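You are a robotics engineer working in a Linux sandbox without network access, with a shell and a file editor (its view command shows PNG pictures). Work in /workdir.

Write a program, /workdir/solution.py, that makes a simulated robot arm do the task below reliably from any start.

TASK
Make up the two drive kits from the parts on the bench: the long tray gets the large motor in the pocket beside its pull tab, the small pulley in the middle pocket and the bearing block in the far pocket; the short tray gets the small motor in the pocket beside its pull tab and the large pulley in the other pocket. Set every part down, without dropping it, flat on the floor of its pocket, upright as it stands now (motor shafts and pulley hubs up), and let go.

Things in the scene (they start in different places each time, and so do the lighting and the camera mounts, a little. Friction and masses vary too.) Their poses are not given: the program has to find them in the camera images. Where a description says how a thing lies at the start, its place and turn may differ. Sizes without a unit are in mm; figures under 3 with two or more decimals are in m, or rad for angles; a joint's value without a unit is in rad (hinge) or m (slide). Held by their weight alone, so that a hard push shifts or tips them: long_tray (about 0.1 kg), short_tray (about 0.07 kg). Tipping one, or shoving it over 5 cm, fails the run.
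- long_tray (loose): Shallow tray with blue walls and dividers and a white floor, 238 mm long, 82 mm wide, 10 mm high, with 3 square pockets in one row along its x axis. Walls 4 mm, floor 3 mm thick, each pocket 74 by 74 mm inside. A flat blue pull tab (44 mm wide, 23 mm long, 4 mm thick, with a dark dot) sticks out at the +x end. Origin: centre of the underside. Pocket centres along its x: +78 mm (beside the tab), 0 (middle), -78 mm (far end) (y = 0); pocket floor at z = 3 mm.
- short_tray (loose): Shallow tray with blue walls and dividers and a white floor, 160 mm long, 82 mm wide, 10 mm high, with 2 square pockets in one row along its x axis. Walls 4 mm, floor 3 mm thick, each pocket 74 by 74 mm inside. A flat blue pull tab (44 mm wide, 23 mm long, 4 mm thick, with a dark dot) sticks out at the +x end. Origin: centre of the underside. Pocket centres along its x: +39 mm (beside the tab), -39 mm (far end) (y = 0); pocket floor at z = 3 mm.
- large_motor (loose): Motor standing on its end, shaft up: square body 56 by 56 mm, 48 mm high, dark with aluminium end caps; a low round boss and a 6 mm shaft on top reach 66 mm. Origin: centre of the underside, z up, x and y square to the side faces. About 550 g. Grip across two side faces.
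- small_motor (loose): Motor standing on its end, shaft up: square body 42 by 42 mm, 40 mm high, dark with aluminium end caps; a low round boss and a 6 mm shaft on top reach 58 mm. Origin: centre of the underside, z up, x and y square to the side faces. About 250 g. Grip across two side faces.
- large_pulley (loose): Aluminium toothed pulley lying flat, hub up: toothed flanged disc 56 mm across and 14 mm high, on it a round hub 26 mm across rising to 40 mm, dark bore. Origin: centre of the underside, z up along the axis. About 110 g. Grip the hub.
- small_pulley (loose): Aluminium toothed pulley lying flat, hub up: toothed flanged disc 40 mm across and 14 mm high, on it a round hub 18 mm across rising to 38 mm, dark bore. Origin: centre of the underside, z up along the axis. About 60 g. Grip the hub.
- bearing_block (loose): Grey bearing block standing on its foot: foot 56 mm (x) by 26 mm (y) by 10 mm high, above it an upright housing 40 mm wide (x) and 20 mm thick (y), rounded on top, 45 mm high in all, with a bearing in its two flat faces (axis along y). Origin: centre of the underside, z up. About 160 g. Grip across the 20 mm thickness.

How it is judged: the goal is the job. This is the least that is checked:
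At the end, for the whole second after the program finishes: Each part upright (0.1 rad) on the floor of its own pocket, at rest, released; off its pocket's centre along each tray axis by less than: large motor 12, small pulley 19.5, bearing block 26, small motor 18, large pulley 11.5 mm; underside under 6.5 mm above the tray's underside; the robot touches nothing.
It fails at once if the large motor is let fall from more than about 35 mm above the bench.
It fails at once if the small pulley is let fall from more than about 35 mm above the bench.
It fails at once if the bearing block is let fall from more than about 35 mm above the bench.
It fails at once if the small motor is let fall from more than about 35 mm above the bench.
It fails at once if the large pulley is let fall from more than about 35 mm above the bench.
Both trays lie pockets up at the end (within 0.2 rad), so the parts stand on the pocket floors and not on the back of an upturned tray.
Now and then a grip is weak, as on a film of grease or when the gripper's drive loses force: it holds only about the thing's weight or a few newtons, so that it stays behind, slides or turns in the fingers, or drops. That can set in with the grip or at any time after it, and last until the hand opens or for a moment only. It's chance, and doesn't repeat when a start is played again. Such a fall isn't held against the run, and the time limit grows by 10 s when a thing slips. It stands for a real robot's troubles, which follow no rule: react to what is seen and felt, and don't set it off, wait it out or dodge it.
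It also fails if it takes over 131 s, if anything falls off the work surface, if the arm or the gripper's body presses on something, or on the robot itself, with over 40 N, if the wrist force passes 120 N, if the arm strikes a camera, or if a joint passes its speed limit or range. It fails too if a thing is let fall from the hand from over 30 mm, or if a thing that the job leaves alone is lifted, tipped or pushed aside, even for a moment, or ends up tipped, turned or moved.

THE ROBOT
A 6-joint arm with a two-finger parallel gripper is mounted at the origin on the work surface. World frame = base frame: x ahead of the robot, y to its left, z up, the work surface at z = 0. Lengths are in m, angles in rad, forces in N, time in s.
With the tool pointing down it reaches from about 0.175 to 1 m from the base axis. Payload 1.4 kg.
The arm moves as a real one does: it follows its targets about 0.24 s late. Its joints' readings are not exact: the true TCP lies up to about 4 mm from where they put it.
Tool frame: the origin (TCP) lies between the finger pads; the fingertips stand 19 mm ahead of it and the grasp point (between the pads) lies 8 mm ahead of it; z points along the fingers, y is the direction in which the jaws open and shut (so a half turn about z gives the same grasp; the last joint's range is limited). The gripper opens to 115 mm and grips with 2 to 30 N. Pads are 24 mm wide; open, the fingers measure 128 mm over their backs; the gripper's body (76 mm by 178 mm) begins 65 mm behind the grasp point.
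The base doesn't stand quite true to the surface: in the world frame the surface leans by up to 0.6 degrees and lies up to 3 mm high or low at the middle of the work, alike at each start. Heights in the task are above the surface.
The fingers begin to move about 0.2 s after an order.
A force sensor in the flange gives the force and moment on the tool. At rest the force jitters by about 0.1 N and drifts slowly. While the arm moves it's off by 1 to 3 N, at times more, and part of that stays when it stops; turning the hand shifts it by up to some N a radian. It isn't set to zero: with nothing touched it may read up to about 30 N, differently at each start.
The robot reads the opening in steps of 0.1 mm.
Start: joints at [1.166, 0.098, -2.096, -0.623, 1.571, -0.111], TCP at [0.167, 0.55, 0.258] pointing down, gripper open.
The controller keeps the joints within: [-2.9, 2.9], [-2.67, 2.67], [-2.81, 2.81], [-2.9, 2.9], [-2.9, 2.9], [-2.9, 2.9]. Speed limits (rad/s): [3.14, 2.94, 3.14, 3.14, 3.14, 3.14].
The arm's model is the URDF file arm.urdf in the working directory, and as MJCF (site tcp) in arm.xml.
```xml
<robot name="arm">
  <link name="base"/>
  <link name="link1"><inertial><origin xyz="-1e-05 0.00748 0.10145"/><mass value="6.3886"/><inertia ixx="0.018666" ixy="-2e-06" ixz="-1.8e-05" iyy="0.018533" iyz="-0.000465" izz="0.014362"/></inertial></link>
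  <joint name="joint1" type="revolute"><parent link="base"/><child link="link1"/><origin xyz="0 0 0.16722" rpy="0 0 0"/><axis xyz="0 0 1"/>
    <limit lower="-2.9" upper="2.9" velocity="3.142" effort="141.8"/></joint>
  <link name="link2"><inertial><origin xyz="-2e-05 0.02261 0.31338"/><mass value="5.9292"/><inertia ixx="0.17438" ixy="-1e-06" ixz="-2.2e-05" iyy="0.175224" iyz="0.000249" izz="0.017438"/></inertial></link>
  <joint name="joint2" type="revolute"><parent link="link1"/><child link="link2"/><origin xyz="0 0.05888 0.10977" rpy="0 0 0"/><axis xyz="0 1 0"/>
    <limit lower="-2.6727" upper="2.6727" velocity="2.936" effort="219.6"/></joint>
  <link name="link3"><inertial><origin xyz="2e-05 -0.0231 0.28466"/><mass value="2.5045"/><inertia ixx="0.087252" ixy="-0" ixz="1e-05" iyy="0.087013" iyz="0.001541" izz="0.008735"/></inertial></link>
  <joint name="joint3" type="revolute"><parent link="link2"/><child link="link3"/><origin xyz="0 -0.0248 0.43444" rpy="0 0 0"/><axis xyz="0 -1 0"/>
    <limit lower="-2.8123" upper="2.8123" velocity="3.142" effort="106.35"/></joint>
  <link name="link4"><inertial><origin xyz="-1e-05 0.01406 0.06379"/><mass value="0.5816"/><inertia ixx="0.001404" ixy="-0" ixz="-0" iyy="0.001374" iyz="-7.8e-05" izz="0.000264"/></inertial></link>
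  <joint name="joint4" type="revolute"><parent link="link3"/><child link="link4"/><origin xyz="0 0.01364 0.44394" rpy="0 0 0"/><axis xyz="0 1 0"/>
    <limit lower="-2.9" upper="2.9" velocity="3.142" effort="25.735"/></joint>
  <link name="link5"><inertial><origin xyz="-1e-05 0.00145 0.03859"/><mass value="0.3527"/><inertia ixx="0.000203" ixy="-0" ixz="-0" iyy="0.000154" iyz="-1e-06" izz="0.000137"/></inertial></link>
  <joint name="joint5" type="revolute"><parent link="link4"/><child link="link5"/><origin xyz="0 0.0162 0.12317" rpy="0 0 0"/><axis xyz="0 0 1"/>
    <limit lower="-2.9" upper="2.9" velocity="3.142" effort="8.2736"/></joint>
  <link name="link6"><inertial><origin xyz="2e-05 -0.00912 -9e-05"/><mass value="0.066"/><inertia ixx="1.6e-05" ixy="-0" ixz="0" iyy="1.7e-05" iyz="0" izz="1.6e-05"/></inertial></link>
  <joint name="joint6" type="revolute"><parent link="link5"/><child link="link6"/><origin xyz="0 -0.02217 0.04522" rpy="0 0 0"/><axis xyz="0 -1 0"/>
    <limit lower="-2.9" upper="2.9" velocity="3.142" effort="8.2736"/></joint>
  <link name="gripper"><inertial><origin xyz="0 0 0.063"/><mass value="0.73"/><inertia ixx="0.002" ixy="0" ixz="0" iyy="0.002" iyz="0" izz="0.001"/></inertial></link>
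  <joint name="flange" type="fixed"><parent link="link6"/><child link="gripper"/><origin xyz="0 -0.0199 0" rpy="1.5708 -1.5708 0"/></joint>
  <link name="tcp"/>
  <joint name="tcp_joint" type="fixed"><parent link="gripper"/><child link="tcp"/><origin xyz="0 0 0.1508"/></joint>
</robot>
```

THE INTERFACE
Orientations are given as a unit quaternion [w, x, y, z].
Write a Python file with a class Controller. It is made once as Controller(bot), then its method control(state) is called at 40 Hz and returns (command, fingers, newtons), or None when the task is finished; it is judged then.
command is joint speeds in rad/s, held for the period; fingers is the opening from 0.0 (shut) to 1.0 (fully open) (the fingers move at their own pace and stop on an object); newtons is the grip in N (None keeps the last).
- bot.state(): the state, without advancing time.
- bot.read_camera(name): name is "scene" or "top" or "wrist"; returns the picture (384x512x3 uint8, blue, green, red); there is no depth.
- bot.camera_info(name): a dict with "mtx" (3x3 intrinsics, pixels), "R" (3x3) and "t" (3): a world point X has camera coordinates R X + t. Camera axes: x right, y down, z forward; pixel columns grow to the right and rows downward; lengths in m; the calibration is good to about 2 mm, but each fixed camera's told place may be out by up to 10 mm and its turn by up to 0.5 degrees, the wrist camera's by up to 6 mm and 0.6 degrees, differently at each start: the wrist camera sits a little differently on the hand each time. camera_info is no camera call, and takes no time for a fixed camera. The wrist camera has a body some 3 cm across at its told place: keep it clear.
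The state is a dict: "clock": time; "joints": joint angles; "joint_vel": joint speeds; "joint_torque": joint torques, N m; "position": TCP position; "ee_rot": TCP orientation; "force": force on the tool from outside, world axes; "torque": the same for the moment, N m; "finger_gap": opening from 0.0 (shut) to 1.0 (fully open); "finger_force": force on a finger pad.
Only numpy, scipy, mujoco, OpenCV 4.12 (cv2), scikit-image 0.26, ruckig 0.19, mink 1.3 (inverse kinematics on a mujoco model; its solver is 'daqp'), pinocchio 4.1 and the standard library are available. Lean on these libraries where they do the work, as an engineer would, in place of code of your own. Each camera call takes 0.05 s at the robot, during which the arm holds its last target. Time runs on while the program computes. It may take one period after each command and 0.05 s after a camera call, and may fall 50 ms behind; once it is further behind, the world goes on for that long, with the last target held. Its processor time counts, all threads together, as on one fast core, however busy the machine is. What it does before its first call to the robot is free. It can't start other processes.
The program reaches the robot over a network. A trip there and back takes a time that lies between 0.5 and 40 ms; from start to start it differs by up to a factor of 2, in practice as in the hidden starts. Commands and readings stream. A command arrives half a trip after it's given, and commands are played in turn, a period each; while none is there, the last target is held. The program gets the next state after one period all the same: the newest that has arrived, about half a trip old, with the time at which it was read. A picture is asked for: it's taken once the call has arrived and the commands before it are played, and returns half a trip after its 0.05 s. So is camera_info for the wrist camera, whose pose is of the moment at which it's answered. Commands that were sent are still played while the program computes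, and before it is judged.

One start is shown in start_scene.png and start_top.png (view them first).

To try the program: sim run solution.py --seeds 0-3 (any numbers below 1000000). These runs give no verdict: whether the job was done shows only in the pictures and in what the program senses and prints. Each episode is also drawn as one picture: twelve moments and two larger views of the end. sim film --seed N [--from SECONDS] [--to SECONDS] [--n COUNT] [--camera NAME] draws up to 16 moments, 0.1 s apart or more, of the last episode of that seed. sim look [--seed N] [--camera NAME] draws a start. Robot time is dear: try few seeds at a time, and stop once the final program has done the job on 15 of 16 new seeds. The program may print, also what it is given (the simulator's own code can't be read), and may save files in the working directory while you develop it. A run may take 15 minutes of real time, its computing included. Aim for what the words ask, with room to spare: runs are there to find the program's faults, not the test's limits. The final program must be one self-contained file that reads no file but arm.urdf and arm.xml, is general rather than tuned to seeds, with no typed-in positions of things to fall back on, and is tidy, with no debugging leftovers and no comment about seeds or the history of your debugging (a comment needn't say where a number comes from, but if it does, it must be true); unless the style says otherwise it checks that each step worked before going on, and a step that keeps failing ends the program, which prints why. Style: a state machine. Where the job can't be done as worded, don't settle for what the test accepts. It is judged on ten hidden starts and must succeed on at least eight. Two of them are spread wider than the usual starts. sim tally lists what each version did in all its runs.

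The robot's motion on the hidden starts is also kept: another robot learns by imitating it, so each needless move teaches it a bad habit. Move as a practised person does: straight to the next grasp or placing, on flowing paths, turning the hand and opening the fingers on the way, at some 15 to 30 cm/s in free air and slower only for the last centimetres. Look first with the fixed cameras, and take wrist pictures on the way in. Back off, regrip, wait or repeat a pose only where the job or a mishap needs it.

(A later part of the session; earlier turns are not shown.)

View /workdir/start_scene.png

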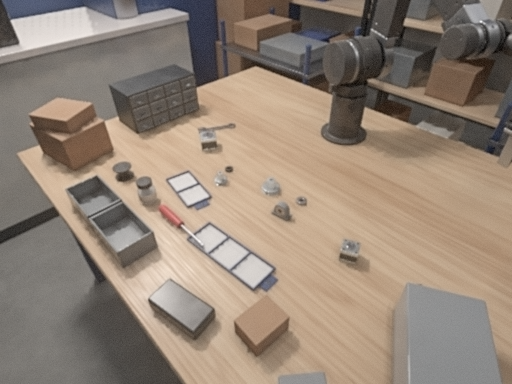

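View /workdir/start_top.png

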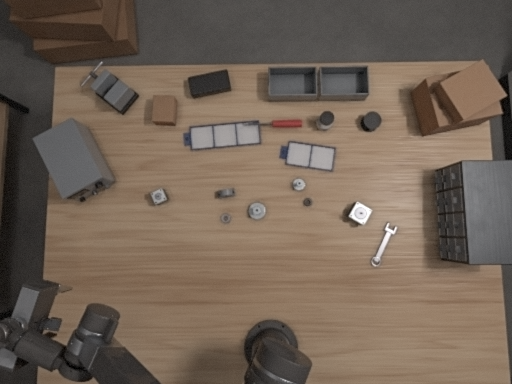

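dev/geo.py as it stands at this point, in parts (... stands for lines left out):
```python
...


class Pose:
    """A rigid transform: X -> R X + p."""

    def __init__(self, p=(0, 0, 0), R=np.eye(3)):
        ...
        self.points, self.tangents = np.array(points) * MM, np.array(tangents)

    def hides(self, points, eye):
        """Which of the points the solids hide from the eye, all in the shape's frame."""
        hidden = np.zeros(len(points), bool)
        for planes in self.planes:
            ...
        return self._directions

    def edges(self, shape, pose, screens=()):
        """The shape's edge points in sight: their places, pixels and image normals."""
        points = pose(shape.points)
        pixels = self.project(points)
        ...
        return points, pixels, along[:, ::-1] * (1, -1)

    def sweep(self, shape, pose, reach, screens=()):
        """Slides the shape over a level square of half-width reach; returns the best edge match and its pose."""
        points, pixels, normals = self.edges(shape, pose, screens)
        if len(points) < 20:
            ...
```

```bash
cd /workdir; cat > solution.py <<'EOF'
"""Makes up the two drive kits: finds the trays and parts, and sets each part down in its pocket.

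The two fixed cameras tell what lies where. The wrist camera, calibrated against the fingers, then fixes each
part and each pocket on the way in, and shows how the part sits in the hand. All seeing is done by fitting the
things' known shapes to the pictures. The hand's path is a sum of overlapping jerk-limited strokes.

States:  SURVEY -> CHOOSE -> APPROACH -> GRIP -> LIFT -> CARRY -> SET_DOWN -> RELEASE -> CHOOSE ... -> FINISH
A weak grip leads from LIFT to PUT_BACK; a lost part, a bump or a failed check leads to SEARCH.
"""
import copy
import itertools
from collections import deque
from enum import Enum, auto
from functools import cached_property

import cv2
import mink
import mujoco
import numpy as np
import ruckig
from scipy.optimize import linear_sum_assignment
from scipy.spatial import ConvexHull
from scipy.spatial.transform import Rotation

cv2.setNumThreads(1)

MM = 1e-3
DT = 1 / 40
X, Y, Z, YAW, PITCH = range(5)  # a hand place: TCP position, turn about the vertical, lean about the jaw axis

FULL_GAP = 0.115
FINGERTIP = 0.019        # ahead of the TCP
FINGER_ROOM = 0.010      # between each open finger and the part
ARM_LAG = 0.24
PICTURE_AGE = 0.055      # from the exposure to the state read after the camera call
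WRIST_TURN = 2.0         # limit on the last joint, which keeps the camera away from the forearm

SPEED, ACCELERATION, JERK = 0.27, 0.9, 6.0
TURN_RADIUS = 0.16       # a turn of 1 rad is paced like a move of this length
CREEP = 0.015            # speed of the last millimetres of setting down
VIEW_HEIGHT = 0.130      # TCP height at which the empty hand travels
CARRY_HEIGHT = 0.040     # least height of a carried part's underside
TOUCH_FORCE, BUMP_FORCE = 3.0, 20.0
GOOD_FIT = 0.45          # share of a shape's edges that a picture must bear out
MAX_TRIES = 5            # mishaps allowed for each part


# ---------------------------------------------------------------- geometry

def turn(rotvec):
    return cv2.Rodrigues(np.asarray(rotvec, float))[0]


def wrap(angle, period=2 * np.pi):
    return (angle + period / 2) % period - period / 2


def best(results):
    """The (score, ...) tuple with the highest score."""
    return max(results, key=lambda result: result[0])


class Pose:
    """A rigid transform: X -> R X + p."""

    def __init__(self, p=(0, 0, 0), R=np.eye(3)):
        self.p, self.R = np.array(p, float), np.array(R, float)

    @staticmethod
    def upright(x, y, z, yaw):
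        return Pose((x, y, z), turn((0, 0, yaw)))

    @staticmethod
    def of_hand(place):
        return Pose(place[:3], turn((0, 0, place[YAW])) @ np.diag([1, -1, -1]) @ turn((0, place[PITCH], 0)))

    def __call__(self, points):
        return np.asarray(points) @ self.R.T + self.p

    def __matmul__(self, other):
        return Pose(self(other.p), self.R @ other.R)

    def nudged(self, shift=(0, 0, 0), rotvec=(0, 0, 0)):
        """Shifted, and turned about its own origin."""
        return Pose(self.p + shift, turn(rotvec) @ self.R)

    @property
    def inv(self):
        return Pose(-self.R.T @ self.p, self.R.T)

    @property
    def yaw(self):
        return np.arctan2(self.R[1, 0], self.R[0, 0])

    @property
    def tilt(self):
        return np.arccos(np.clip(self.R[2, 2], -1, 1))


def rectangle(width, depth, z, x=0, y=0):
    return np.array([[x + a * width / 2, y + b * depth / 2, z] for a, b in ((1, 1), (-1, 1), (-1, -1), (1, -1))])


def circle(diameter, z, x=0, y=0, corners=24):
    a = np.linspace(0, 2 * np.pi, corners, endpoint=False)
    return np.c_[x + diameter / 2 * np.cos(a), y + diameter / 2 * np.sin(a), np.full(corners, z)]


def prism(outline, sweep):
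    return np.vstack([outline, outline + sweep])


def paint(canvas, corners, value):
    """Fills the convex hull of the corners, given in pixels."""
    cv2.fillConvexPoly(canvas, cv2.convexHull(np.rint(corners * 16).astype(np.int32)), value, cv2.LINE_8, 4)


def disc(diameter):
    return cv2.getStructuringElement(cv2.MORPH_ELLIPSE, (diameter, diameter))


class Shape:
    """A thing's convex solids, the curves that show as edges, and the faces that look up; given in mm."""

    def __init__(self, solids, curves, tops=(), spacing=3.0):
        self.solids = [s * MM for s in solids]
        self.tops = [t * MM for t in tops]
        self.corners = np.vstack(self.solids)
        self.planes = [np.unique(ConvexHull(s).equations.round(7), axis=0) for s in self.solids]
        points, tangents = [], []
        for curve in curves:
            sides = [curve] if len(curve) == 2 else zip(curve, np.roll(curve, -1, axis=0))
            for a, b in sides:
                length = np.linalg.norm(b - a)
                count = max(1, round(length / spacing))
                points += [a + (b - a) * (i + 0.5) / count for i in range(count)]
                tangents += [(b - a) / length] * count
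        self.points, self.tangents = np.array(points) * MM, np.array(tangents)

    def hides(self, points, eye):
        """Which of the points the solids hide from the eye, all in the shape's frame."""
        hidden = np.zeros(len(points), bool)
        for planes in self.planes:
            height = points @ planes[:, :3].T + planes[:, 3] + 0.3 * MM
            rate = (eye - points) @ planes[:, :3].T + 1e-12
            cross = -height / rate
            hidden |= np.where(rate < 0, cross, 0).max(axis=1).clip(0) < np.where(rate > 0, cross, 1).min(axis=1)
        return hidden


def motor_shape(width, height, boss, screws):
    top, bottom = rectangle(width, width, height), rectangle(width, width, 0)
    holes = [circle(5, height, x, y, 8) for x, y, _ in rectangle(screws, screws, 0)]
    return Shape([prism(bottom, (0, 0, height)), prism(circle(6, height, corners=8), (0, 0, 18))],
                 [top, bottom, *np.stack([top, bottom], axis=1), circle(boss, height + 2), *holes], [top])


def pulley_shape(flange, hub, height):
    return Shape([prism(circle(flange, 0), (0, 0, 14)), prism(circle(hub, 14), (0, 0, height - 14))],
                 [circle(flange, 0), circle(flange, 14), circle(hub, height), circle(8, height, corners=16)],
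                 [circle(flange, 14), circle(hub, height)])


def block_shape():
    a = np.linspace(0, np.pi, 13)
    arch = np.c_[20 * np.cos(a), np.full(13, -10), 25 + 20 * np.sin(a)]
    face = np.vstack([arch, [[-20, -10, 10], [20, -10, 10]]])
    return Shape([prism(rectangle(56, 26, 0), (0, 0, 10)), prism(face, (0, 20, 0))],
                 [rectangle(56, 26, 0), rectangle(56, 26, 10), face, face + (0, 20, 0)],
                 [prism(arch[1:-1], (0, 20, 0))])


def tray_shape(pockets):
    length = 78 * len(pockets) + 4
    tab = rectangle(23, 44, 4, x=length / 2 + 11.5)
    walls = [rectangle(length, 4, 0, y=y) for y in (-39, 39)]
    walls += [rectangle(4, 82, 0, x=x) for x in (pockets[0] + 39, *(x - 39 for x in pockets))]
    return Shape([*(prism(w, (0, 0, 10)) for w in walls), prism(tab, (0, 0, -4))],
                 [rectangle(length, 82, 10), rectangle(length, 82, 0), tab,
                  *(rectangle(74, 74, z, x=x) for x in pockets for z in (3, 10))],
                 [rectangle(length, 82, 10), tab], spacing=7.0)


def finger_shape(offset, sides):
    """Pad and blade in the tool frame, the pad's face lying offset mm from the middle."""
    pad = np.array([[x, offset, z] for x, z in ((11.3, 19), (-11.3, 19), (-11.3, -30), (11.3, -30))])
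    blade = np.array([[12, offset + y, z] for y, z in ((2.7, 19), (6.5, 19), (11, -55), (2.7, -55))])
    solids, curves = [prism(pad, (0, 2.7, 0)), prism(blade, (-24, 0, 0))], [pad, blade[:2], blade[1:3]]
    return Shape(*([item * (1, side, 1) for item in items for side in sides] for items in (solids, curves)),
                 spacing=1.5)


OPEN_JAWS = finger_shape(FULL_GAP / MM / 2, (1, -1))
FINGERS = {side: finger_shape(0, (side,)) for side in (1, -1)}


# ---------------------------------------------------------------- vision

class Camera:
    """A pinhole camera at a pose. Screens are (shape, pose) pairs that may stand in the way."""

    SIZE = np.array([512, 384])

    def __init__(self, intrinsics, pose, screens=()):
        self.K, self.pose, self.screens = np.array(intrinsics), pose, list(screens)

    def project(self, points):
        rays = self.pose.inv(points) @ self.K.T
        return rays[..., :2] / np.maximum(rays[..., 2:], 1e-3)

    def unproject(self, pixel, z):
        ray = self.pose.R @ np.linalg.solve(self.K, [*pixel, 1])
        return self.pose.p + ray * (z - self.pose.p[Z]) / ray[Z]

    def contains(self, pixels, border=3):
        return ((pixels >= border) & (pixels < self.SIZE - border)).all(axis=-1)

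    def edges(self, shape, pose):
        """The shape's edge points in sight: their places, pixels and image normals."""
        points = pose(shape.points)
        pixels = self.project(points)
        seen = self.contains(pixels)
        for solid, place in ((shape, pose), *self.screens):
            back = place.inv
            seen[seen] = ~solid.hides(back(points[seen]), back(self.pose.p))
        points, pixels = points[seen], pixels[seen]
        along = self.project(points + MM * shape.tangents[seen] @ pose.R.T) - pixels
        along /= np.linalg.norm(along, axis=1, keepdims=True) + 1e-9
        return points, pixels, along[:, ::-1] * (1, -1)


class View(Camera):
    """A picture together with the camera that took it."""

    LOG = np.log(np.arange(256, dtype=np.float32) + 8)
    GRAIN = 0.06  # gradients weaker than this count as texture rather than as an edge
    FEW_POINTS = 25

    def __init__(self, image, *camera):
        super().__init__(*camera)
        blue, _, red = cv2.split(cv2.LUT(image, self.LOG))
        self.light = cv2.LUT(cv2.cvtColor(image, cv2.COLOR_BGR2GRAY), self.LOG)
        self.warmth = red - blue
        channels = [cv2.GaussianBlur(c, (5, 5), 0.8) for c in (self.light, 2 * self.warmth)]
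        lx, ly, wx, wy = self.gradient = [cv2.Sobel(c, -1, *axis, scale=1 / 8)
                                          for c in channels for axis in ((1, 0), (0, 1))]
        # Edge strength (0 to 1) and doubled edge angle as one complex number per pixel, at half size.
        xx, yy = lx * lx + wx * wx, ly * ly + wy * wy
        norm = 1 / (xx + yy + self.GRAIN ** 2)
        field = cv2.pyrDown(cv2.merge([(xx - yy) * norm, 2 * (lx * ly + wx * wy) * norm]))
        self.directions = field.view(np.complex64)[..., 0]

    def within(self, frame):
        """The same picture with all poses expressed in another frame."""
        view = copy.copy(self)
        view.pose = frame.inv @ self.pose
        view.screens = [(shape, frame.inv @ pose) for shape, pose in self.screens]
        return view

    @cached_property
    def greyness(self):
        """0 on wood, 1 on colourless things."""
        wood = cv2.morphologyEx(cv2.GaussianBlur(self.warmth, (0, 0), 2), cv2.MORPH_CLOSE, np.ones((31, 31)))
        wood = np.maximum(cv2.blur(wood, (15, 15)), 0.6 * self.bench_level(self.warmth))
        return np.clip((0.85 - self.warmth / wood) / 0.65, 0, 1)

    @cached_property
    def standout(self):
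        """0 on plain wood, 1 on whatever differs from it in colour or brightness."""
        level = cv2.medianBlur((self.light * 40).astype(np.uint8), 41) / np.float32(40)
        return np.maximum(self.greyness, np.clip((np.abs(self.light - level) - 0.1) / 0.3, 0, 1))

    @staticmethod
    def bench_level(channel):
        """The usual value in the middle of a fixed camera's picture, which the bench fills."""
        return float(np.median(channel[140:290:2, 160:380:2]))

    def slid(self, pose, point, pixels):
        """The pose moved on the level so that the point's image moves by so many pixels."""
        return pose.nudged(self.unproject(self.project(point) + pixels, point[Z]) - point)

    def overlap(self, mask, outlines, pose, reach=3):
        """Slides the outlines up to reach pixels over a soft mask; returns the best Dice overlap and its pose."""
        corners = [self.project(pose(outline)) for outline in outlines]
        low = np.floor(np.vstack(corners).min(axis=0)) - 4
        size = (np.ceil(np.vstack(corners).max(axis=0)) + 5 - low).astype(int)
        fine = np.zeros(size[::-1] * 3, np.float32)
        for outline in corners:
            paint(fine, (outline - low) * 3 + 1, 1)
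        model = cv2.GaussianBlur(cv2.resize(fine, size, interpolation=cv2.INTER_AREA), (0, 0), 0.8)
        window = cv2.dilate((model > 0.5).astype(np.float32), disc(7))
        patch = cv2.getRectSubPix(mask, size + 2 * reach, tuple(low + (size - 1) / 2))
        common = cv2.matchTemplate(patch, model, cv2.TM_CCORR)
        total = cv2.matchTemplate(patch * patch, window, cv2.TM_CCORR) + np.sum(model ** 2)
        _, score, _, shift = cv2.minMaxLoc(2 * common / total)
        return score, self.slid(pose, pose(outlines[0].mean(axis=0)), np.array(shift) - reach)

    def sweep(self, shape, pose, reach):
        """Slides the shape over a level square of half-width reach; returns the best edge match and its pose."""
        points, pixels, normals = self.edges(shape, pose)
        if len(points) < self.FEW_POINTS:
            return 0.0, pose
        centre = points.mean(axis=0)
        span = int(np.ceil(reach * self.K[0, 0] / np.linalg.norm(centre - self.pose.p) / 2))
        windows = np.lib.stride_tricks.sliding_window_view(np.pad(self.directions, span), (2 * span + 1,) * 2)
        columns, rows = np.rint(pixels / 2).astype(int).T
        wanted = ((normals[:, 0] - 1j * normals[:, 1]) ** 2).astype(np.complex64)
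        match = np.einsum('i,ijk->jk', wanted, windows[rows, columns]).real / len(points)
        row, column = np.unravel_index(match.argmax(), match.shape)
        return float(match.max()), self.slid(pose, centre, 2 * (np.array([column, row]) - span))

    def nearest_edges(self, pixels, normals, radius):
        """For each point: the distance along its normal to the best image edge, and that edge's strength."""
        offsets = np.arange(-radius - 1, radius + 2, dtype=np.float32)
        lines = (pixels[:, None] + offsets[:, None] * normals[:, None]).astype(np.float32)
        lx, ly, wx, wy = (cv2.remap(g, lines, None, cv2.INTER_LINEAR) for g in self.gradient)
        nx, ny = normals[:, :1], normals[:, 1:]
        across = np.hypot(lx * nx + ly * ny, wx * nx + wy * ny)
        total = (lx ** 2 + ly ** 2 + wx ** 2 + wy ** 2)[:, 1:-1]
        left, middle, right = across[:, :-2], across[:, 1:-1], across[:, 2:]
        strength = (middle >= left) * (middle > right) * middle ** 2 / (total + self.GRAIN ** 2)
        pick = np.arange(len(pixels)), (strength * np.exp(-0.5 * (offsets[1:-1] / radius) ** 2)).argmax(axis=1)
        fraction = 0.5 * (left - right)[pick] / np.minimum((left - 2 * middle + right)[pick], -1e-9)
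        return offsets[1:-1][pick[1]] + np.clip(fraction, -0.5, 0.5), strength[pick]

    def fit(self, shape, pose, spread, radii=(5, 4, 3, 2, 2)):
        """Pulls the shape's edges onto the image's; spread is how far each shift and each turn may be off.

        Returns the share of the edges in sight that the image bears out, and the pose.
        """
        step, spread, support = np.zeros(6), np.asarray(spread, float), 0.0
        for radius in radii:
            current = pose.nudged(step[:3], step[3:])
            points, pixels, normals = self.edges(shape, current)
            if len(points) < self.FEW_POINTS:
                return 0.0, pose
            gaps, strength = self.nearest_edges(pixels, normals, radius)
            local = self.pose.inv(points)
            across = normals * np.diag(self.K)[:2] / local[:, 2:]
            push = np.c_[across, -(across * local[:, :2]).sum(axis=1) / local[:, 2]] @ self.pose.R.T
            J = np.c_[push, np.cross(points - current.p, push)] * spread
            change = np.zeros(6)
            for scale in (radius, radius / 2, radius / 3):
                weight = strength ** 2 / (1 + ((gaps - J @ change) / scale) ** 2) / 4
                change = np.linalg.solve(J.T * weight @ J + np.eye(6), J.T @ (weight * gaps) - step / spread)
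            step = step + change * spread
            support = float(np.mean(strength * (np.abs(gaps - J @ change) < 1.5)))
        return support, pose.nudged(step[:3], step[3:])

    def locate(self, shape, guesses, reach, spread, keep=2):
        """Sweeps each guess and fits the most promising; yields after each, so that the arm can keep moving."""
        swept, fitted = [], []
        for guess in guesses:
            swept.append(self.sweep(shape, guess, reach))
            if len(swept) % 3 == 0:
                yield
        for _, pose in sorted(swept, key=lambda result: -result[0])[:keep]:
            fitted.append(self.fit(shape, pose, spread))
        yield
        return best(fitted)


ON_BENCH = (0.01, 0.01, 1e-4, 1e-4, 1e-4, 0.08)     # spreads for View.fit
LEVEL = (0.01, 0.01, 0.003, 0.005, 0.005, 0.1)
ASKEW = (0.01, 0.01, 0.006, 0.15, 0.15, 0.15)
IN_HAND = (0.004, 0.001, 0.006, 0.01, 0.1, 0.02)
MOUNT = (0.003, 0.003, 0.003, 0.005, 0.005, 0.005)


# ---------------------------------------------------------------- the bench

class Thing:
    def __init__(self, name, shape):
        self.name, self.shape = name, shape
        self.pose = None
        self.seen_close = False


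class Part(Thing):
    """period: the turn after which the part looks the same (0 if round); tips: fingertip heights, usual and most."""

    def __init__(self, name, shape, period, width, tips, grip, tray, pocket, slack):
        super().__init__(name, shape)
        self.period, self.grip, self.tray = period, grip, tray
        self.width, self.tips, self.slack = width * MM, np.array(tips) * MM, slack * MM
        self.pocket = np.array([pocket, 0, 3]) * MM
        self.other_guesses = []
        self.done = False
        self.mishaps = 0

    def yaws(self, step):
        return np.arange(0, self.period - 1e-6, step) if self.period else [0.0]

    @property
    def opening(self):
        return self.width + 2 * FINGER_ROOM

    @property
    def seat(self):
        return self.tray.pose(self.pocket)

    @property
    def seat_error(self):
        return self.tray.pose.inv(self.pose.p) - self.pocket

    @property
    def seated(self):
        error = np.abs(self.seat_error)
        return error[:2].max() < self.slack and error[Z] < 4 * MM and self.pose.tilt < 0.08


class Bench:
    """What lies where: trays, parts, and a height map of everything else."""

    CELL, CORNER, CELLS = 0.0025, np.array([0.05, -0.8]), (360, 640)
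    TALLEST = 0.16
    SLENDERNESS = 1.6  # clutter is taken to be no taller than this many times its width

    def __init__(self):
        long, short = self.trays = [Thing('long tray', tray_shape((78, 0, -78))),
                                    Thing('short tray', tray_shape((39, -39)))]
        self.parts = [
            Part('large motor', motor_shape(56, 48, 38, 45), np.pi / 2, 56, (17, 28), 30, long, 78, 10),
            Part('small pulley', pulley_shape(40, 18, 38), 0, 18, (20, 24), 20, long, 0, 17),
            Part('bearing block', block_shape(), np.pi, 20, (17, 28), 25, long, -78, 20),
            Part('small motor', motor_shape(42, 40, 22, 31), np.pi / 2, 42, (16, 24), 25, short, 39, 16),
            Part('large pulley', pulley_shape(56, 26, 40), 0, 26, (20, 26), 20, short, -39, 10)]
        self.clutter = self.heights = None
        self.errors = []          # of the first survey, wherever the wrist camera has checked it
        self.bias = np.zeros(3)   # their mean

    def survey(self, top, scene):
        """Finds everything in the fixed cameras' pictures; returns the names of what is missing."""
        if not self.find_trays(top):
            return ['the trays']
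        shifts = [scene.fit(t.shape, scene.sweep(t.shape, t.pose, 0.04)[1], ON_BENCH) for t in self.trays]
        shifts = [pose.p - t.pose.p for t, (support, pose) in zip(self.trays, shifts) if support > GOOD_FIT]
        if shifts:
            scene.pose = scene.pose.nudged(-np.mean(shifts, axis=0))
        self.find_parts(top, scene)
        missing = [part.name for part in self.parts if part.pose is None]
        if not missing:
            self.map_clutter(top, scene)
        return missing

    @staticmethod
    def peaks(top, picture, z, least, count):
        """The picture's highest peaks within the arm's reach, as points at height z."""
        rows, columns = np.nonzero((picture == cv2.dilate(picture, disc(9))) & (picture > least))
        spots = [top.unproject((columns[i], rows[i]), z) for i in np.argsort(-picture[rows, columns])]
        return [s for s in spots if s[X] > 0.1 and 0.2 < np.hypot(s[X], s[Y]) < 0.88][:count]

    @staticmethod
    def covered(top, outlines):
        mask = np.zeros(top.light.shape, np.uint8)
        for outline in outlines:
            paint(mask, top.project(outline), 1)
        return mask

    def find_trays(self, top):
        """The pull tabs are the bluest spots; each tray is swung about each tab until it covers the pockets."""
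        def hang(shape, tab):
            def at(yaw):
                return Pose.upright(tab[X], tab[Y], 0, yaw) @ Pose(shape.tops[1].mean(axis=0) * (-1, 0, 0))

            def cover(yaw):
                pixels = top.project(at(yaw)(shape.points * (1, 0.8, 1))).astype(np.float32)
                return cv2.remap(top.greyness, pixels[None], None, cv2.INTER_LINEAR).mean()

            rough = max(np.arange(0, 2 * np.pi, 0.07), key=cover)
            _, pose = best(top.sweep(shape, at(rough + 0.04 * k), 0.008) for k in range(-2, 3))
            return top.fit(shape, pose, ON_BENCH, radii=(3, 2, 2))

        tabs = self.peaks(top, cv2.GaussianBlur(-top.warmth, (0, 0), 2), 4 * MM, 0.1, 3)
        if len(tabs) < len(self.trays):
            return False
        fits = [[hang(tray.shape, tab) for tab in tabs] for tray in self.trays]
        support = np.array([[fit[0] for fit in row] for row in fits])
        chosen = linear_sum_assignment(support, maximize=True)
        for i, j in zip(*chosen):
            self.trays[i].pose = fits[i][j][1]
        return support[chosen].min() > GOOD_FIT

    def find_parts(self, top, scene):
        """Tries each part's shape on each grey blob, from above and from the side, and shares the blobs out."""
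        def match(part, spot):
            shape = part.shape
            x, y, _ = top.unproject(top.project(spot), shape.tops[0][:, Z].mean())
            above, pose = best(top.overlap(grey, shape.tops, Pose.upright(x, y, 0, yaw)) for yaw in part.yaws(0.27))
            if above < 0.7:
                return 0.0, pose
            edges = top.fit(shape, pose, ON_BENCH, radii=(2, 1))[0]
            in_scene = scene.contains(scene.project(pose.p))
            side = scene.overlap(scene.standout, shape.solids, pose)[0] if in_scene else 0
            return above + 0.4 * edges + 0.5 * max(side, 0.75), pose

        on_trays = self.covered(top, [t.pose(face) for t in self.trays for face in t.shape.tops])
        grey = top.greyness * (cv2.dilate(on_trays, disc(3)) == 0)
        blobs = cv2.GaussianBlur(grey, (0, 0), 3.5) - cv2.GaussianBlur(grey, (0, 0), 9)
        spots = self.peaks(top, blobs, 0, 0.1, 24)
        matches = [[match(part, spot) for spot in spots] for part in self.parts]
        scores = np.array([[m[0] for m in row] for row in matches])
        for i, j in zip(*linear_sum_assignment(scores, maximize=True)):
            if scores[i, j] > 0:
                self.parts[i].pose = matches[i][j][1]
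                others = [k for k in np.argsort(-scores[i]) if k != j and scores[i, k] > 0]
                self.parts[i].other_guesses = [matches[i][k][1] for k in others]

    def map_clutter(self, top, scene):
        """Space carving: a cell is filled up to the height at which both cameras still see something there."""
        above, side = (((v.greyness > 0.5) | (v.light < v.bench_level(v.light) - 0.6)).astype(np.uint8)
                       for v in (top, scene))
        known = [t.pose(face) for t in self.trays for face in t.shape.tops]
        known += [part.pose(solid) for part in self.parts for solid in part.shape.solids]
        above = cv2.morphologyEx(above, cv2.MORPH_CLOSE, disc(3)) * (cv2.dilate(self.covered(top, known), disc(5)) == 0)
        side = cv2.dilate(cv2.morphologyEx(side, cv2.MORPH_CLOSE, disc(7)), disc(3))
        self.clutter = np.zeros(self.CELLS, np.float32)
        standing = np.ones(self.CELLS, np.uint8)
        for z in np.arange(0.01, self.TALLEST + MM, 0.01):
            width = z / self.SLENDERNESS * top.K[0, 0] / top.pose.p[Z]
            standing = cv2.dilate(standing, disc(5))
            for view, mask in ((top, cv2.morphologyEx(above, cv2.MORPH_OPEN, disc(int(width) | 1))), (scene, side)):
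                back = view.pose.inv
                level = view.K @ np.c_[back.R[:, Y] * self.CELL, back.R[:, X] * self.CELL, back([*self.CORNER, z])]
                standing &= cv2.warpPerspective(mask, level, self.CELLS[::-1], borderValue=1,
                                                flags=cv2.INTER_NEAREST | cv2.WARP_INVERSE_MAP)
            self.clutter[standing > 0] = z

    def update(self, thing, pose):
        """Takes a pose from the wrist camera. A first sight also corrects what it has not seen yet."""
        error = pose.p - thing.pose.p + self.bias
        if not thing.seen_close and np.linalg.norm(error) < 0.04:
            self.errors.append(error)
            change = np.mean(self.errors, axis=0) - self.bias
            self.bias = self.bias + change
            for other in self.trays + self.parts:
                if not other.seen_close:
                    other.pose = other.pose.nudged(change)
        thing.pose, thing.seen_close = pose, True

    def draw(self, without=None):
        """Renews the height map, leaving one part out."""
        self.heights = np.roll(self.clutter, np.rint(self.bias[:2] / self.CELL).astype(int), axis=(0, 1))
        solids = [t.pose(t.shape.tops[0]) for t in self.trays]
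        solids += [p.pose(solid) for p in self.parts if p is not without for solid in p.shape.solids]
        things = np.zeros_like(self.heights)
        for solid in sorted(solids, key=lambda s: s[:, Z].max()):
            paint(things, ((solid[:, :2] - self.CORNER) / self.CELL)[:, ::-1], solid[:, Z].max() - self.bias[Z])
        self.heights = np.maximum(self.heights, things)

    def floor(self, places, underside):
        """For each hand place, the TCP height at which the given underside points would just touch."""
        places = np.atleast_2d(places)
        spots = (places[:, X] + 1j * places[:, Y])[:, None] \
            + np.exp(1j * places[:, YAW])[:, None] * (underside[:, X] + 1j * underside[:, Y])
        rows, columns = (np.rint((values - low) / self.CELL).astype(int).clip(0, count - 1)
                         for values, low, count in zip((spots.real, spots.imag), self.CORNER, self.CELLS))
        return (self.heights[rows, columns] - underside[:, Z]).max(axis=1) + self.bias[Z]


def underside(gap, margin, load=None):
    """Points under the fingers, the gripper's body, the camera and a load, about the TCP with z up."""
    def patch(x, y, half_x, half_y, z, spacing):
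        axes = [np.linspace(c - h - margin, c + h + margin, int(2 * (h + margin) / spacing) + 2)
                for c, h in ((x, half_x), (y, half_y))]
        return np.stack(np.meshgrid(*axes, [z]), axis=-1).reshape(-1, 3)

    patches = [patch(0, side * (gap / 2 + 0.004), 0.012, 0.004, -FINGERTIP, 0.006) for side in (1, -1)]
    patches += [patch(0, 0, 0.038, 0.089, 0.057, 0.015), patch(0.081, 0.021, 0.015, 0.015, 0.114, 0.015)]
    if load is not None:
        patches.append(patch(0, 0, *np.abs(load[:, :2]).max(axis=0), -load[:, Z].max(), 0.006))
    return np.vstack(patches)


# ---------------------------------------------------------------- the arm

def stroke(change, speed=SPEED):
    """A jerk-limited straight move from rest to rest, as one hand-place offset for each control period."""
    change = np.asarray(change, float)
    length = max(np.linalg.norm(change[:3]), TURN_RADIUS * np.abs(change[3:]).max(), 1e-6)
    request, path = ruckig.InputParameter(1), ruckig.Trajectory(1)
    request.target_position = [length]
    request.max_velocity, request.max_acceleration, request.max_jerk = [speed], [ACCELERATION], [JERK]
    ruckig.Ruckig(1).calculate(request, path)
    progress = [path.at_time(t)[0][0] / length for t in np.arange(DT, path.duration, DT)]
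    return np.outer([*progress, 1], change)


def rise(height, speed=SPEED):
    return stroke([0, 0, height, 0, 0], speed)


def wrist_joint(xy, yaw):
    """About where the last joint stands with the hand pointing down at xy."""
    return np.arctan2(xy[Y], xy[X]) - 0.064 / np.hypot(xy[X], xy[Y]) - yaw


class Arm:
    """Plays a plan of hand places, one each period, and remembers what the robot has reported."""

    def __init__(self):
        model = mujoco.MjModel.from_xml_path('arm.xml')
        self.target = mink.Configuration(model)
        self.task = mink.FrameTask('tcp', 'site', position_cost=1.0, orientation_cost=1.0)
        self.limits = [mink.ConfigurationLimit(model),
                       mink.VelocityLimit(model, {model.joint(i).name: 2.4 for i in range(model.njnt)})]
        self.plan = None  # plan[0] is the place last commanded
        self.played = deque(maxlen=20)
        self.states = deque(maxlen=20)
        self.opening, self.grip = FULL_GAP, 20

    def sense(self, state):
        self.states.append(state)
        if self.plan is None:
            self.target.update(np.array(state['joints']))
            self.plan = np.array([[*self.hand.p, self.hand.yaw, 0]])

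    def command(self):
        self.plan = self.plan[1:] if self.moving else self.plan
        self.played.append(self.plan[0].copy())
        pose = Pose.of_hand(self.plan[0])
        self.task.set_target(mink.SE3.from_rotation_and_translation(mink.SO3.from_matrix(pose.R), pose.p))
        speeds = mink.solve_ik(self.target, [self.task], DT, 'daqp', damping=1e-6, limits=self.limits)
        self.target.integrate_inplace(speeds, DT)
        return speeds, min(self.opening / FULL_GAP, 1.0), self.grip

    def __getitem__(self, key):
        return self.states[-1][key]

    @property
    def hand(self):
        return Pose(self['position'], Rotation.from_quat(self['ee_rot'], scalar_first=True).as_matrix())

    def hand_at(self, time):
        later = next((i for i, s in enumerate(self.states) if s['clock'] >= time), len(self.states) - 1)
        a, b = self.states[max(later - 1, 0)], self.states[later]
        share = np.clip((time - a['clock']) / max(b['clock'] - a['clock'], 1e-6), 0, 1)
        turns = Rotation.from_quat([a['ee_rot'], b['ee_rot']], scalar_first=True)
        return Pose(np.array([1 - share, share]) @ [a['position'], b['position']],
                    turns.mean([1 - share, share]).as_matrix())

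    def force(self, newest=0, oldest=1):
        """The median force over a span of readings, counted back from the latest."""
        return np.median([s['force'] for s in itertools.islice(reversed(self.states), newest, oldest)], axis=0)

    @property
    def gap(self):
        return self['finger_gap'] * FULL_GAP

    @property
    def goal(self):
        return self.plan[-1].copy()

    @property
    def moving(self):
        return len(self.plan) > 1

    def with_stroke(self, offsets, delay=0):
        """The plan as it would be with a stroke added, starting so many periods from now."""
        steps = np.arange(max(len(self.plan), delay + len(offsets) + 1))
        offsets = np.vstack([np.zeros(5), offsets])
        return self.plan[steps.clip(0, len(self.plan) - 1)] + offsets[(steps - delay).clip(0, len(offsets) - 1)]

    def add(self, offsets, delay=0):
        self.plan = self.with_stroke(offsets, delay)

    def brake(self):
        step = self.plan[1] - self.plan[0] if self.moving else np.zeros(5)
        self.plan = self.plan[0] + np.outer(np.cumsum([0, *np.linspace(0.85, 0, 6)]), step)

    def hold_here(self):
        """Takes the target back to where the lagging arm is now."""
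        self.plan = np.linspace(self.plan[0], self.played[max(-len(self.played), -round(ARM_LAG / DT) - 1)], 3)


# ---------------------------------------------------------------- the job

class State(Enum):
    SURVEY = auto()
    CHOOSE = auto()
    APPROACH = auto()
    GRIP = auto()
    LIFT = auto()
    CARRY = auto()
    PUT_BACK = auto()
    SET_DOWN = auto()
    RELEASE = auto()
    SEARCH = auto()
    FINISH = auto()
    GIVE_UP = auto()
    STOPPED = auto()


class Controller:
    """Each state is a generator method that yields once per control period and returns the next state."""

    def __init__(self, bot):
        self.bot = bot
        self.arm, self.bench = Arm(), Bench()
        self.wrist = None      # the wrist camera in the tool frame
        self.part = None       # the part being dealt with
        self.held = None       # its pose in the tool frame, while it is gripped
        self.goal = None       # the hand place being made for
        self.enter(State.SURVEY)

    def control(self, state):
        self.arm.sense(state)
        interruption = self.watch()
        if interruption:
            self.enter(interruption)
        while self.state is not State.STOPPED:
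            try:
                next(self.steps)
                return self.arm.command()
            except StopIteration as ended:
                self.enter(ended.value)
        return None

    def enter(self, state):
        self.state = state
        self.steps = getattr(self, state.name.lower())() if state is not State.STOPPED else None

    def watch(self):
        """The checks that may cut a state short."""
        if self.held is not None and self.arm.gap < self.part.width - 3 * MM:
            return self.mishap('slipped out of the fingers')
        if self.state in (State.APPROACH, State.GRIP) and len(self.arm.states) > 10 \
                and self.arm.force()[Z] - self.arm.force(4, 12)[Z] > BUMP_FORCE:
            self.arm.hold_here()
            return self.mishap('the hand bumped into something on the way to it')
        return None

    def report(self, text):
        print(f"{self.arm['clock']:5.1f} s  {text}")

    def mishap(self, text, remedy=State.SEARCH):
        self.report(f'{self.part.name}: {text}')
        self.part.mishaps += 1
        if self.held is not None and remedy is State.SEARCH:
            x, y, _ = self.arm.hand_at(self.arm['clock'] - 0.05)(self.held.p)
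            self.part.pose = Pose.upright(x, y, self.bench.bias[Z], self.part.pose.yaw)
            self.held = None
        return remedy

    # ------------------------------------------------------------ states

    def survey(self):
        for _ in range(3):
            pictures = {name: self.bot.read_camera(name) for name in ('top', 'scene', 'wrist')}
            infos = {name: self.bot.camera_info(name) for name in pictures}
            top, scene, wrist = (View(pictures[n], i['mtx'], Pose(i['t'], i['R']).inv) for n, i in infos.items())
            missing = self.bench.survey(top, scene)
            wrist = wrist.within(self.arm.hand)
            support, jaws = wrist.fit(OPEN_JAWS, wrist.sweep(OPEN_JAWS, Pose(), 0.012)[1], MOUNT)
            self.wrist = Camera(wrist.K, jaws.inv @ wrist.pose if support > GOOD_FIT else wrist.pose)
            yield
            if not missing:
                return State.CHOOSE
        self.report(f'stopping: the fixed cameras do not show {", ".join(missing)}')
        return State.STOPPED

    def choose(self):
        """Takes the first part of the shortest round through all that are left."""
        def way(order):
            starts = [self.arm.goal[:2], *(part.seat[:2] for part in order)]
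            return sum(np.linalg.norm(part.pose.p[:2] - start) for part, start in zip(order, starts))

        left = [part for part in self.bench.parts if not part.done and part.mishaps < MAX_TRIES]
        if not left:
            return State.FINISH
        self.part = min(itertools.permutations(left), key=way)[0]
        yield
        return State.APPROACH

    def approach(self):
        """Travels to above the part and fixes it with the wrist camera on the way in."""
        arm, part = self.arm, self.part
        self.goal = self.plan_grasp()
        yield
        self.bench.draw()
        self.travel(self.goal, VIEW_HEIGHT + self.bench.bias[Z], underside(part.opening, 0.012))
        while not self.in_sight(part) and self.distance_left() > 0.01:
            if arm.hand.p[Z] > self.bench.bias[Z] + 0.09:
                arm.opening = part.opening
            yield
        arm.opening = part.opening
        for _ in range(2):
            view = yield from self.look()
            spread = LEVEL if part.pose.tilt < 0.08 else ASKEW
            yaws = (0, -0.13, 0.13, -0.26, 0.26) if part.period else (0,)
            support, pose = yield from view.locate(part.shape, [part.pose.nudged(rotvec=(0, 0, a)) for a in yaws],
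                                                   0.015 if self.bench.errors else 0.028, spread)
            if support > GOOD_FIT:
                self.bench.update(part, pose)
                return State.GRIP
            yield from self.settle()
        return self.mishap('not where it was expected')

    def grip(self):
        arm, part = self.arm, self.part
        self.goal = self.plan_grasp(near=self.goal[YAW])
        self.bench.draw()
        self.descend(self.goal, underside(part.opening, 0.012))
        while arm.moving or np.linalg.norm(arm.hand.p - self.goal[:3]) > 0.012:
            yield
        arm.opening, arm.grip = 0, part.grip
        for _ in range(round(1.2 / DT)):
            yield
            if arm['finger_force'] > 1 and abs(arm.gap - arm.states[-3]['finger_gap'] * FULL_GAP) < 0.3 * MM:
                break
        if abs(arm.gap - part.width) > 2.5 * MM:
            return self.mishap(f'the fingers closed to {arm.gap / MM:.1f} mm, which is not its width')
        self.held = self.squared(arm.hand.inv @ part.pose)
        return State.LIFT

    def lift(self):
        """Sets off for the pocket, and looks whether the part comes along."""
        start, gripped = self.arm.hand.p[Z], self.held
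        self.goal = self.plan_placing(self.part.seat)
        self.carry_to(self.goal)
        while self.arm.hand.p[Z] < start + 0.012:
            yield
        view = yield from self.look()
        if not (yield from self.see_held(view)):
            return self.mishap('is not to be seen in the fingers', State.PUT_BACK)
        slide = self.held.p[Z] - gripped.p[Z]
        if slide > 6 * MM:
            return self.mishap(f'slid {slide / MM:.0f} mm in the fingers', State.PUT_BACK)
        return State.CARRY

    def carry(self):
        """Fixes the tray, and the part in the hand, on the way in."""
        tray = self.part.tray
        while self.distance_left() > 0.06:
            yield
        for _ in range(3):
            view = yield from self.look()
            yield from self.see_held(view)
            if (yield from self.see_tray(view, tray, (self.part.shape, view.hand @ self.held))):
                self.goal = self.plan_placing(self.part.seat, near=self.goal[YAW])
                return State.SET_DOWN
            self.arm.add(rise(0.025))
            yield from self.settle()
        return self.mishap(f'the {tray.name} is not where it was expected', State.PUT_BACK)

    def put_back(self):
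        """Returns a badly held part to where it stood, to be gripped afresh."""
        self.arm.brake()
        self.goal = self.plan_placing(self.part.pose.p, near=self.grasp_yaw)
        yield
        return State.SET_DOWN

    def set_down(self):
        """Lowers the part, slowly for the last millimetres, until the floor is felt."""
        arm = self.arm
        self.bench.draw(without=self.part)
        self.descend(self.goal + (0, 0, 3 * MM, 0, 0), self.loaded(0.004))
        arm.add(rise(-8 * MM, CREEP), max(len(arm.plan) - 5, 0))
        waited = 0
        while waited < ARM_LAG:
            yield
            waited += 0 if arm.moving else DT
            push = arm.force(0, 2)[Z] - arm.force(5, 13)[Z]
            if push > (TOUCH_FORCE if arm.hand.p[Z] < self.goal[Z] + 3 * MM else BUMP_FORCE):
                arm.hold_here()
                break
        return State.RELEASE

    def release(self):
        """Lets go, and checks how the part stands as the hand starts to rise."""
        arm, part = self.arm, self.part
        part.pose, self.held = arm.hand @ self.held, None
        arm.opening = part.opening
        for _ in range(round(1.0 / DT)):
            yield
            if arm.gap > part.width + 8 * MM:
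                break
        view = yield from self.look()
        if np.linalg.norm(part.seat_error[:2]) < 0.06:
            arm.add(rise(0.05))
            yield from self.see_tray(view, part.tray, (part.shape, part.pose))
        support, pose = yield from view.locate(part.shape, [part.pose], 0.006, ASKEW)
        if support < GOOD_FIT:
            return self.mishap('is not to be seen where it was let go')
        part.pose = pose
        part.done = part.seated
        if part.done:
            x, y, z = part.seat_error / MM
            self.report(f'{part.name}: seated, {x:+.1f} and {y:+.1f} mm off the centre, {z:+.1f} {pose.tilt:.3f}')
            return State.CHOOSE
        return State.APPROACH if part.mishaps < MAX_TRIES else State.CHOOSE

    def search(self):
        """Rises above where the part was last known and looks for it all around."""
        arm, part = self.arm, self.part
        arm.brake()
        arm.opening = max(part.opening, arm.gap)
        if part.mishaps >= MAX_TRIES:
            return State.CHOOSE
        for height, reach in ((0.16, 0.05), (0.25, 0.11)):
            self.bench.draw()
            self.goal = np.array([*part.pose.p[:2], 0, arm.goal[YAW], 0])
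            self.travel(self.goal, height, underside(part.opening, 0.012))
            yield from self.settle()
            view = yield from self.look()
            guesses = [Pose.upright(*part.pose.p[:2], self.bench.bias[Z], yaw) for yaw in part.yaws(0.17)]
            support, pose = yield from view.locate(part.shape, guesses, reach, ASKEW, keep=4)
            if support > GOOD_FIT:
                self.bench.update(part, pose)
                part.done = part.seated
                return State.CHOOSE if part.done else State.APPROACH
        if not part.seen_close and part.other_guesses:
            part.pose = part.other_guesses.pop(0).nudged(self.bench.bias)
            return State.APPROACH
        part.mishaps = MAX_TRIES
        self.report(f'{part.name}: cannot be found')
        return State.CHOOSE

    def finish(self):
        self.arm.add(rise(max(VIEW_HEIGHT - self.arm.goal[Z], 0)))
        yield from self.settle()
        left = [part.name for part in self.bench.parts if not part.done]
        self.report(f'stopping: gave up on the {", ".join(left)}' if left else 'both kits are made up')
        return State.STOPPED

    # ------------------------------------------------------------ seeing

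    def wrist_camera(self, hand):
        fingers = [(shape, hand @ Pose((0, side * self.arm.gap / 2, 0))) for side, shape in FINGERS.items()]
        return self.wrist.K, hand @ self.wrist.pose, fingers

    def in_sight(self, part):
        camera = Camera(*self.wrist_camera(self.arm.hand))
        if self.distance_left() > 0.12 or not camera.contains(camera.project(part.pose(part.shape.corners)), 30).all():
            return False
        unscreened = Camera(camera.K, camera.pose).edges(part.shape, part.pose)[0]
        return len(camera.edges(part.shape, part.pose)[0]) > 0.8 * len(unscreened)

    def look(self):
        image = self.bot.read_camera('wrist')
        self.arm.sense(self.bot.state())
        hand = self.arm.hand_at(self.arm['clock'] - PICTURE_AGE)
        view = View(image, *self.wrist_camera(hand))
        view.hand = hand
        yield
        return view

    def see_tray(self, view, tray, screen):
        view = copy.copy(view)
        view.screens = [*view.screens, screen, *((p.shape, p.pose) for p in self.bench.parts if p.done)]
        guesses = [tray.pose.nudged(rotvec=(0, 0, a)) for a in (0, -0.02, 0.02)]
        support, pose = yield from view.locate(tray.shape, guesses, 0.018, LEVEL, keep=1)
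        if support > GOOD_FIT:
            self.bench.update(tray, pose)
        return support > GOOD_FIT

    def see_held(self, view):
        """Measures the part's pose in the hand, allowing for its having slid or swung between the pads."""
        view, shape = view.within(view.hand), self.part.shape
        support, pose = yield from view.locate(shape, [self.held], 0.004, IN_HAND)
        if support < GOOD_FIT + 0.1:
            guesses = [Pose((0, 0, slide), turn((0, swing, 0))) @ self.held
                       for slide in np.arange(0, 0.031, 0.005) for swing in (0, -0.2, 0.2)]
            support, pose = best([(support, pose), (yield from view.locate(shape, guesses, 0.008, IN_HAND, keep=3))])
        if support > GOOD_FIT:
            self.held = pose
        return support > GOOD_FIT

    def squared(self, pose):
        """A pose in the tool frame as the closing jaws leave it: centred, and square to the pads."""
        upright = Pose(R=np.diag([1, -1, -1])) @ pose
        yaw = upright.yaw - wrap(upright.yaw, np.pi / 2) * bool(self.part.period)
        lean = np.arctan2(pose.R[X, Z], -pose.R[Z, Z])
        return Pose(pose.p * (1, 0, 1), turn((0, -lean, 0)) @ np.diag([1, -1, -1]) @ turn((0, 0, yaw)))

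    # ------------------------------------------------------------ planning

    def distance_left(self):
        return np.linalg.norm(self.arm.hand.p[:2] - self.arm.goal[:2])

    def settle(self):
        while self.arm.moving:
            yield
        for _ in range(round(ARM_LAG / DT)):
            yield

    def crowding(self, places):
        """For each hand place, a cost that grows as the open hand comes closer to other things."""
        cost = 0
        for margin, weight in ((0, 20), (0.005, 4), (0.012, 1)):
            excess = self.bench.floor(places, underside(self.part.opening, margin)) + 3 * MM - places[:, Z]
            cost = cost + weight * (excess > 0) * (1 + excess / 0.1)
        return cost

    def hand_yaws(self, xy, yaw, period):
        """The hand's turns that are square to a thing at xy and within the wrist's range."""
        yaws = yaw + np.arange(-2 * np.pi, 2 * np.pi, period or np.pi / 12)
        return yaws[np.abs(wrist_joint(xy, yaws)) < WRIST_TURN]

    def plan_grasp(self, near=None):
        """The hand place for gripping the part: clear of other things, and with little turning."""
        part, now = self.part, self.arm.goal[YAW] if near is None else near
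        self.bench.draw(without=part)
        x, y, z = part.pose((0, 0, part.tips[0]))
        yaws = self.hand_yaws((x, y), part.pose.yaw if part.period else now, part.period)
        places = np.array([[x, y, z + FINGERTIP + extra, yaw, 0] for yaw in yaws for extra in part.tips - part.tips[0]])
        cost = self.crowding(places) + 80 * (places[:, Z] - places[0, Z])
        cost += (1 if near is None else 3) * np.abs(places[:, YAW] - now)
        cost += 0.4 * np.abs(wrist_joint((x, y), places[:, YAW]))
        place = places[cost.argmin()]
        self.grasp_yaw = place[YAW]
        return place

    def plan_placing(self, spot, near=None):
        """The hand place that stands the held part upright on the spot."""
        part, now = self.part, self.arm.goal[YAW] if near is None else near
        self.bench.draw(without=part)
        lean = np.arctan2(self.held.R[X, Z], -self.held.R[Z, Z])
        lean = lean if abs(lean) > 0.04 else 0.0
        in_tray = part.period and np.allclose(spot, part.seat)
        yaws = self.hand_yaws(spot, part.tray.pose.yaw, np.pi / 2) if in_tray else self.hand_yaws(spot, now, 0)
        places = np.array([[*(spot - Pose.of_hand([0, 0, 0, yaw, lean])(self.held.p)), yaw, lean] for yaw in yaws])
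        cost = (1 if near is None else 20) * np.abs(yaws - now) + 0.4 * np.abs(wrist_joint(spot, yaws))
        return places[(cost + self.crowding(places)).argmin()]

    def loaded(self, margin):
        return underside(self.part.width, margin, self.held(self.part.shape.corners))

    def carry_to(self, goal):
        self.travel(goal, self.bench.bias[Z] + CARRY_HEIGHT + self.held.p[Z], self.loaded(0.010))

    def travel(self, goal, least_height, points):
        """Crosses to above the goal at a safe height, setting off as early in the rise as is clear."""
        arm = self.arm
        across = stroke((goal - arm.goal) * (1, 1, 0, 1, 1))
        floor = self.bench.floor(arm.goal + across, points) + 0.010
        arm.add(rise(max(least_height, floor.max() + 0.010) - arm.goal[Z]))
        floor[self.spans(across) < 2 * MM] = -np.inf
        delay = next(d for d in range(len(arm.plan) + 1)
                     if (arm.with_stroke(across, d)[d + 1:d + 1 + len(across), Z] >= floor).all())
        arm.add(across, delay)

    def descend(self, goal, points):
        """Steers to the goal and comes down on it, starting down as early as is clear."""
        arm = self.arm
        arm.add(stroke((goal - arm.goal) * (1, 1, 0, 1, 1)))
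        floor = np.minimum(self.bench.floor(arm.plan, points) + 0.008, arm.plan[:, Z])
        floor[self.spans(arm.plan - arm.goal) < 2 * MM] = -np.inf
        down = rise(goal[Z] - arm.goal[Z], 0.2)
        delay = next(d for d in range(len(arm.plan) + 1) if (arm.with_stroke(down, d)[:len(floor), Z] >= floor).all())
        arm.add(down, delay)

    @staticmethod
    def spans(offsets):
        """How far each hand-place offset moves a finger sideways."""
        return np.hypot(offsets[:, X], offsets[:, Y]) + 0.04 * np.abs(offsets[:, YAW:]).sum(axis=1)
EOF
cat > dev/dbg.py <<'EOF'
import sys,os,time,pickle
sys.path.insert(0,'/workdir')
import numpy as np, cv2
import solution as S
REC=[]
_loc=S.View.locate
def locate(self,shape,guesses,reach,spread,keep=2):
    r=yield from _loc(self,shape,guesses,reach,spread,keep)
    REC.append(dict(pic=self.idx,px=self.edges(shape,r[1])[1],support=r[0],p=r[1].p,R=r[1].R,g=guesses[0].p,gR=guesses[0].R,cam=(self.pose.p,self.pose.R),name=NAMES.get(id(shape)),n=len(guesses)))
    return r
S.View.locate=locate
NAMES={}
class Bot:
    def __init__(s,b): s.b=b; s.pics=[]
    def read_camera(s,n):
        im=s.b.read_camera(n); s.pics.append(dict(name=n,im=im,st=s.b.state(),state=s.c.state.name)); return im
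    def camera_info(s,n):
        i=s.b.camera_info(n); s.info=getattr(s,'info',{}); s.info[n]=i; return i
    def state(s): return s.b.state()
class Controller(S.Controller):
    def __init__(s,bot):
        b=Bot(bot); b.c=s; super().__init__(b); s.log=[]; s.tag='%08d'%(int(time.time()*1000)%10**8)+'_%d'%os.getpid(); s.saved=0
        for t in s.bench.parts+s.bench.trays: NAMES[id(t.shape)]=t.name
    def look(s):
        v=yield from super().look(); v.idx=len(s.bot.pics)-1; s.bot.pics[-1]['hand']=(v.hand.p,v.hand.R); return v
    def save(s):
        pickle.dump(dict(log=s.log,pics=s.bot.pics,rec=REC,info=s.bot.info,mount=(s.wrist.pose.p,s.wrist.pose.R)),open(f'/workdir/data/run_{s.tag}.pkl','wb'))
    def mishap(s,*a,**k):
        r=super().mishap(*a,**k); return r
    def control(s,st):
        if not s.log: print('tag',s.tag)
        t=time.process_time()
        try: r=super().control(st)
        except Exception:
            s.save(); raise
        s.log.append(dict(st=st,state=s.state.name,plan=s.arm.plan[0].copy(),goal=s.goal,cpu=time.process_time()-t,part=s.part and s.part.name,op=s.arm.opening))
        if r is None: s.save()
        return r
EOF
cat > dev/show.py <<'EOF'
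import sys,pickle,glob,numpy as np,cv2
np.set_printoptions(precision=1,suppress=True,linewidth=200)
f=glob.glob(f'data/run_*{sys.argv[1]}*')[0];D=pickle.load(open(f,'rb'))
t0,t1=(float(sys.argv[2]),float(sys.argv[3])) if len(sys.argv)>2 else (0,999)
ims=[]
for i,p in enumerate(D['pics']):
    if i<3 or not t0<=p['st']['clock']<=t1:continue
    im=cv2.convertScaleAbs(p['im'],alpha=1.25)
    for r in D['rec']:
        if r['pic']==i:
            for q in r['px']: cv2.circle(im,tuple(np.rint(q*16).astype(int)),14,(0,255,0) if r['support']>.45 else (0,0,255),-1,cv2.LINE_AA,4)
            print(i,round(p['st']['clock'],2),p['state'],r['name'],round(r['support'],2),len(r['px']),r['n'],r['p']*1e3,(r['p']-r['g'])*1e3,'tilt',np.degrees(r['R'][:2,2]),'dyaw',np.degrees(cv2.Rodrigues(r['R']@r['gR'].T)[0][2]))
    cv2.putText(im,f"{i} {p['state']} {p['st']['clock']:.1f}",(5,20),0,.7,(255,255,0),2);ims.append(im)
while len(ims)%4: ims.append(ims[0]*0)
cv2.imwrite('m.png',cv2.resize(np.vstack([np.hstack(ims[i:i+4]) for i in range(0,len(ims),4)]),None,fx=.85,fy=.85,interpolation=cv2.INTER_AREA))
print('slow ticks',[(round(l['st']['clock'],1),l['state'],round(l['cpu']*1e3)) for l in D['log'] if l['cpu']>.025])
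EOF
cat > dev/trace.py <<'EOF'
import sys,pickle,glob,numpy as np
np.set_printoptions(precision=1,suppress=True,linewidth=200,floatmode='fixed')
D=pickle.load(open(glob.glob(f'data/run_*{sys.argv[1]}*')[0],'rb'))
L=[l for l in D['log'] if float(sys.argv[2])<=l['st']['clock']<=float(sys.argv[3])][::int(sys.argv[4]) if len(sys.argv)>4 else 1]
for l in L:
    s=l['st'];print('%.2f'%s['clock'],l['state'],s['position']*1e3,'plan',l['plan'][:3]*1e3,'%.2f %.2f'%tuple(l['plan'][3:]),'goalz %.1f'%(l['goal'][2]*1e3),'F',s['force'],'gap %.1f ff %.1f'%(s['finger_gap']*115,s['finger_force']))
EOF
sim run dev/dbg.py --seeds 0
```

```text
seed 0: ran (42.23 s, 0.54 s of it while the program computed)
  peaks (forces smoothed over 0.04 s; joint_speed as a share of its limit): {'wrist_N': 9.99, 'joint_speed': 0.26}
  printed:
    tag 15599911_10765
     10.9 s  small motor: seated, +0.8 and -1.1 mm off the centre, -3.2 0.033
     20.1 s  bearing block: slid 12 mm in the fingers
     22.0 s  bearing block: seated, -1.7 and -16.4 mm off the centre, -0.1 0.041
     28.4 s  large pulley: seated, -2.2 and -3.4 mm off the centre, -0.8 0.012
     34.2 s  small pulley: seated, -0.7 and -1.3 mm off the centre, -0.7 0.012
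     40.0 s  large motor: seated, -0.9 and +0.9 mm off the centre, -0.8 0.076
     40.9 s  both kits are made up
seed 0 drawn, picture: /workdir/pics/film_15_0.png
1 run
```

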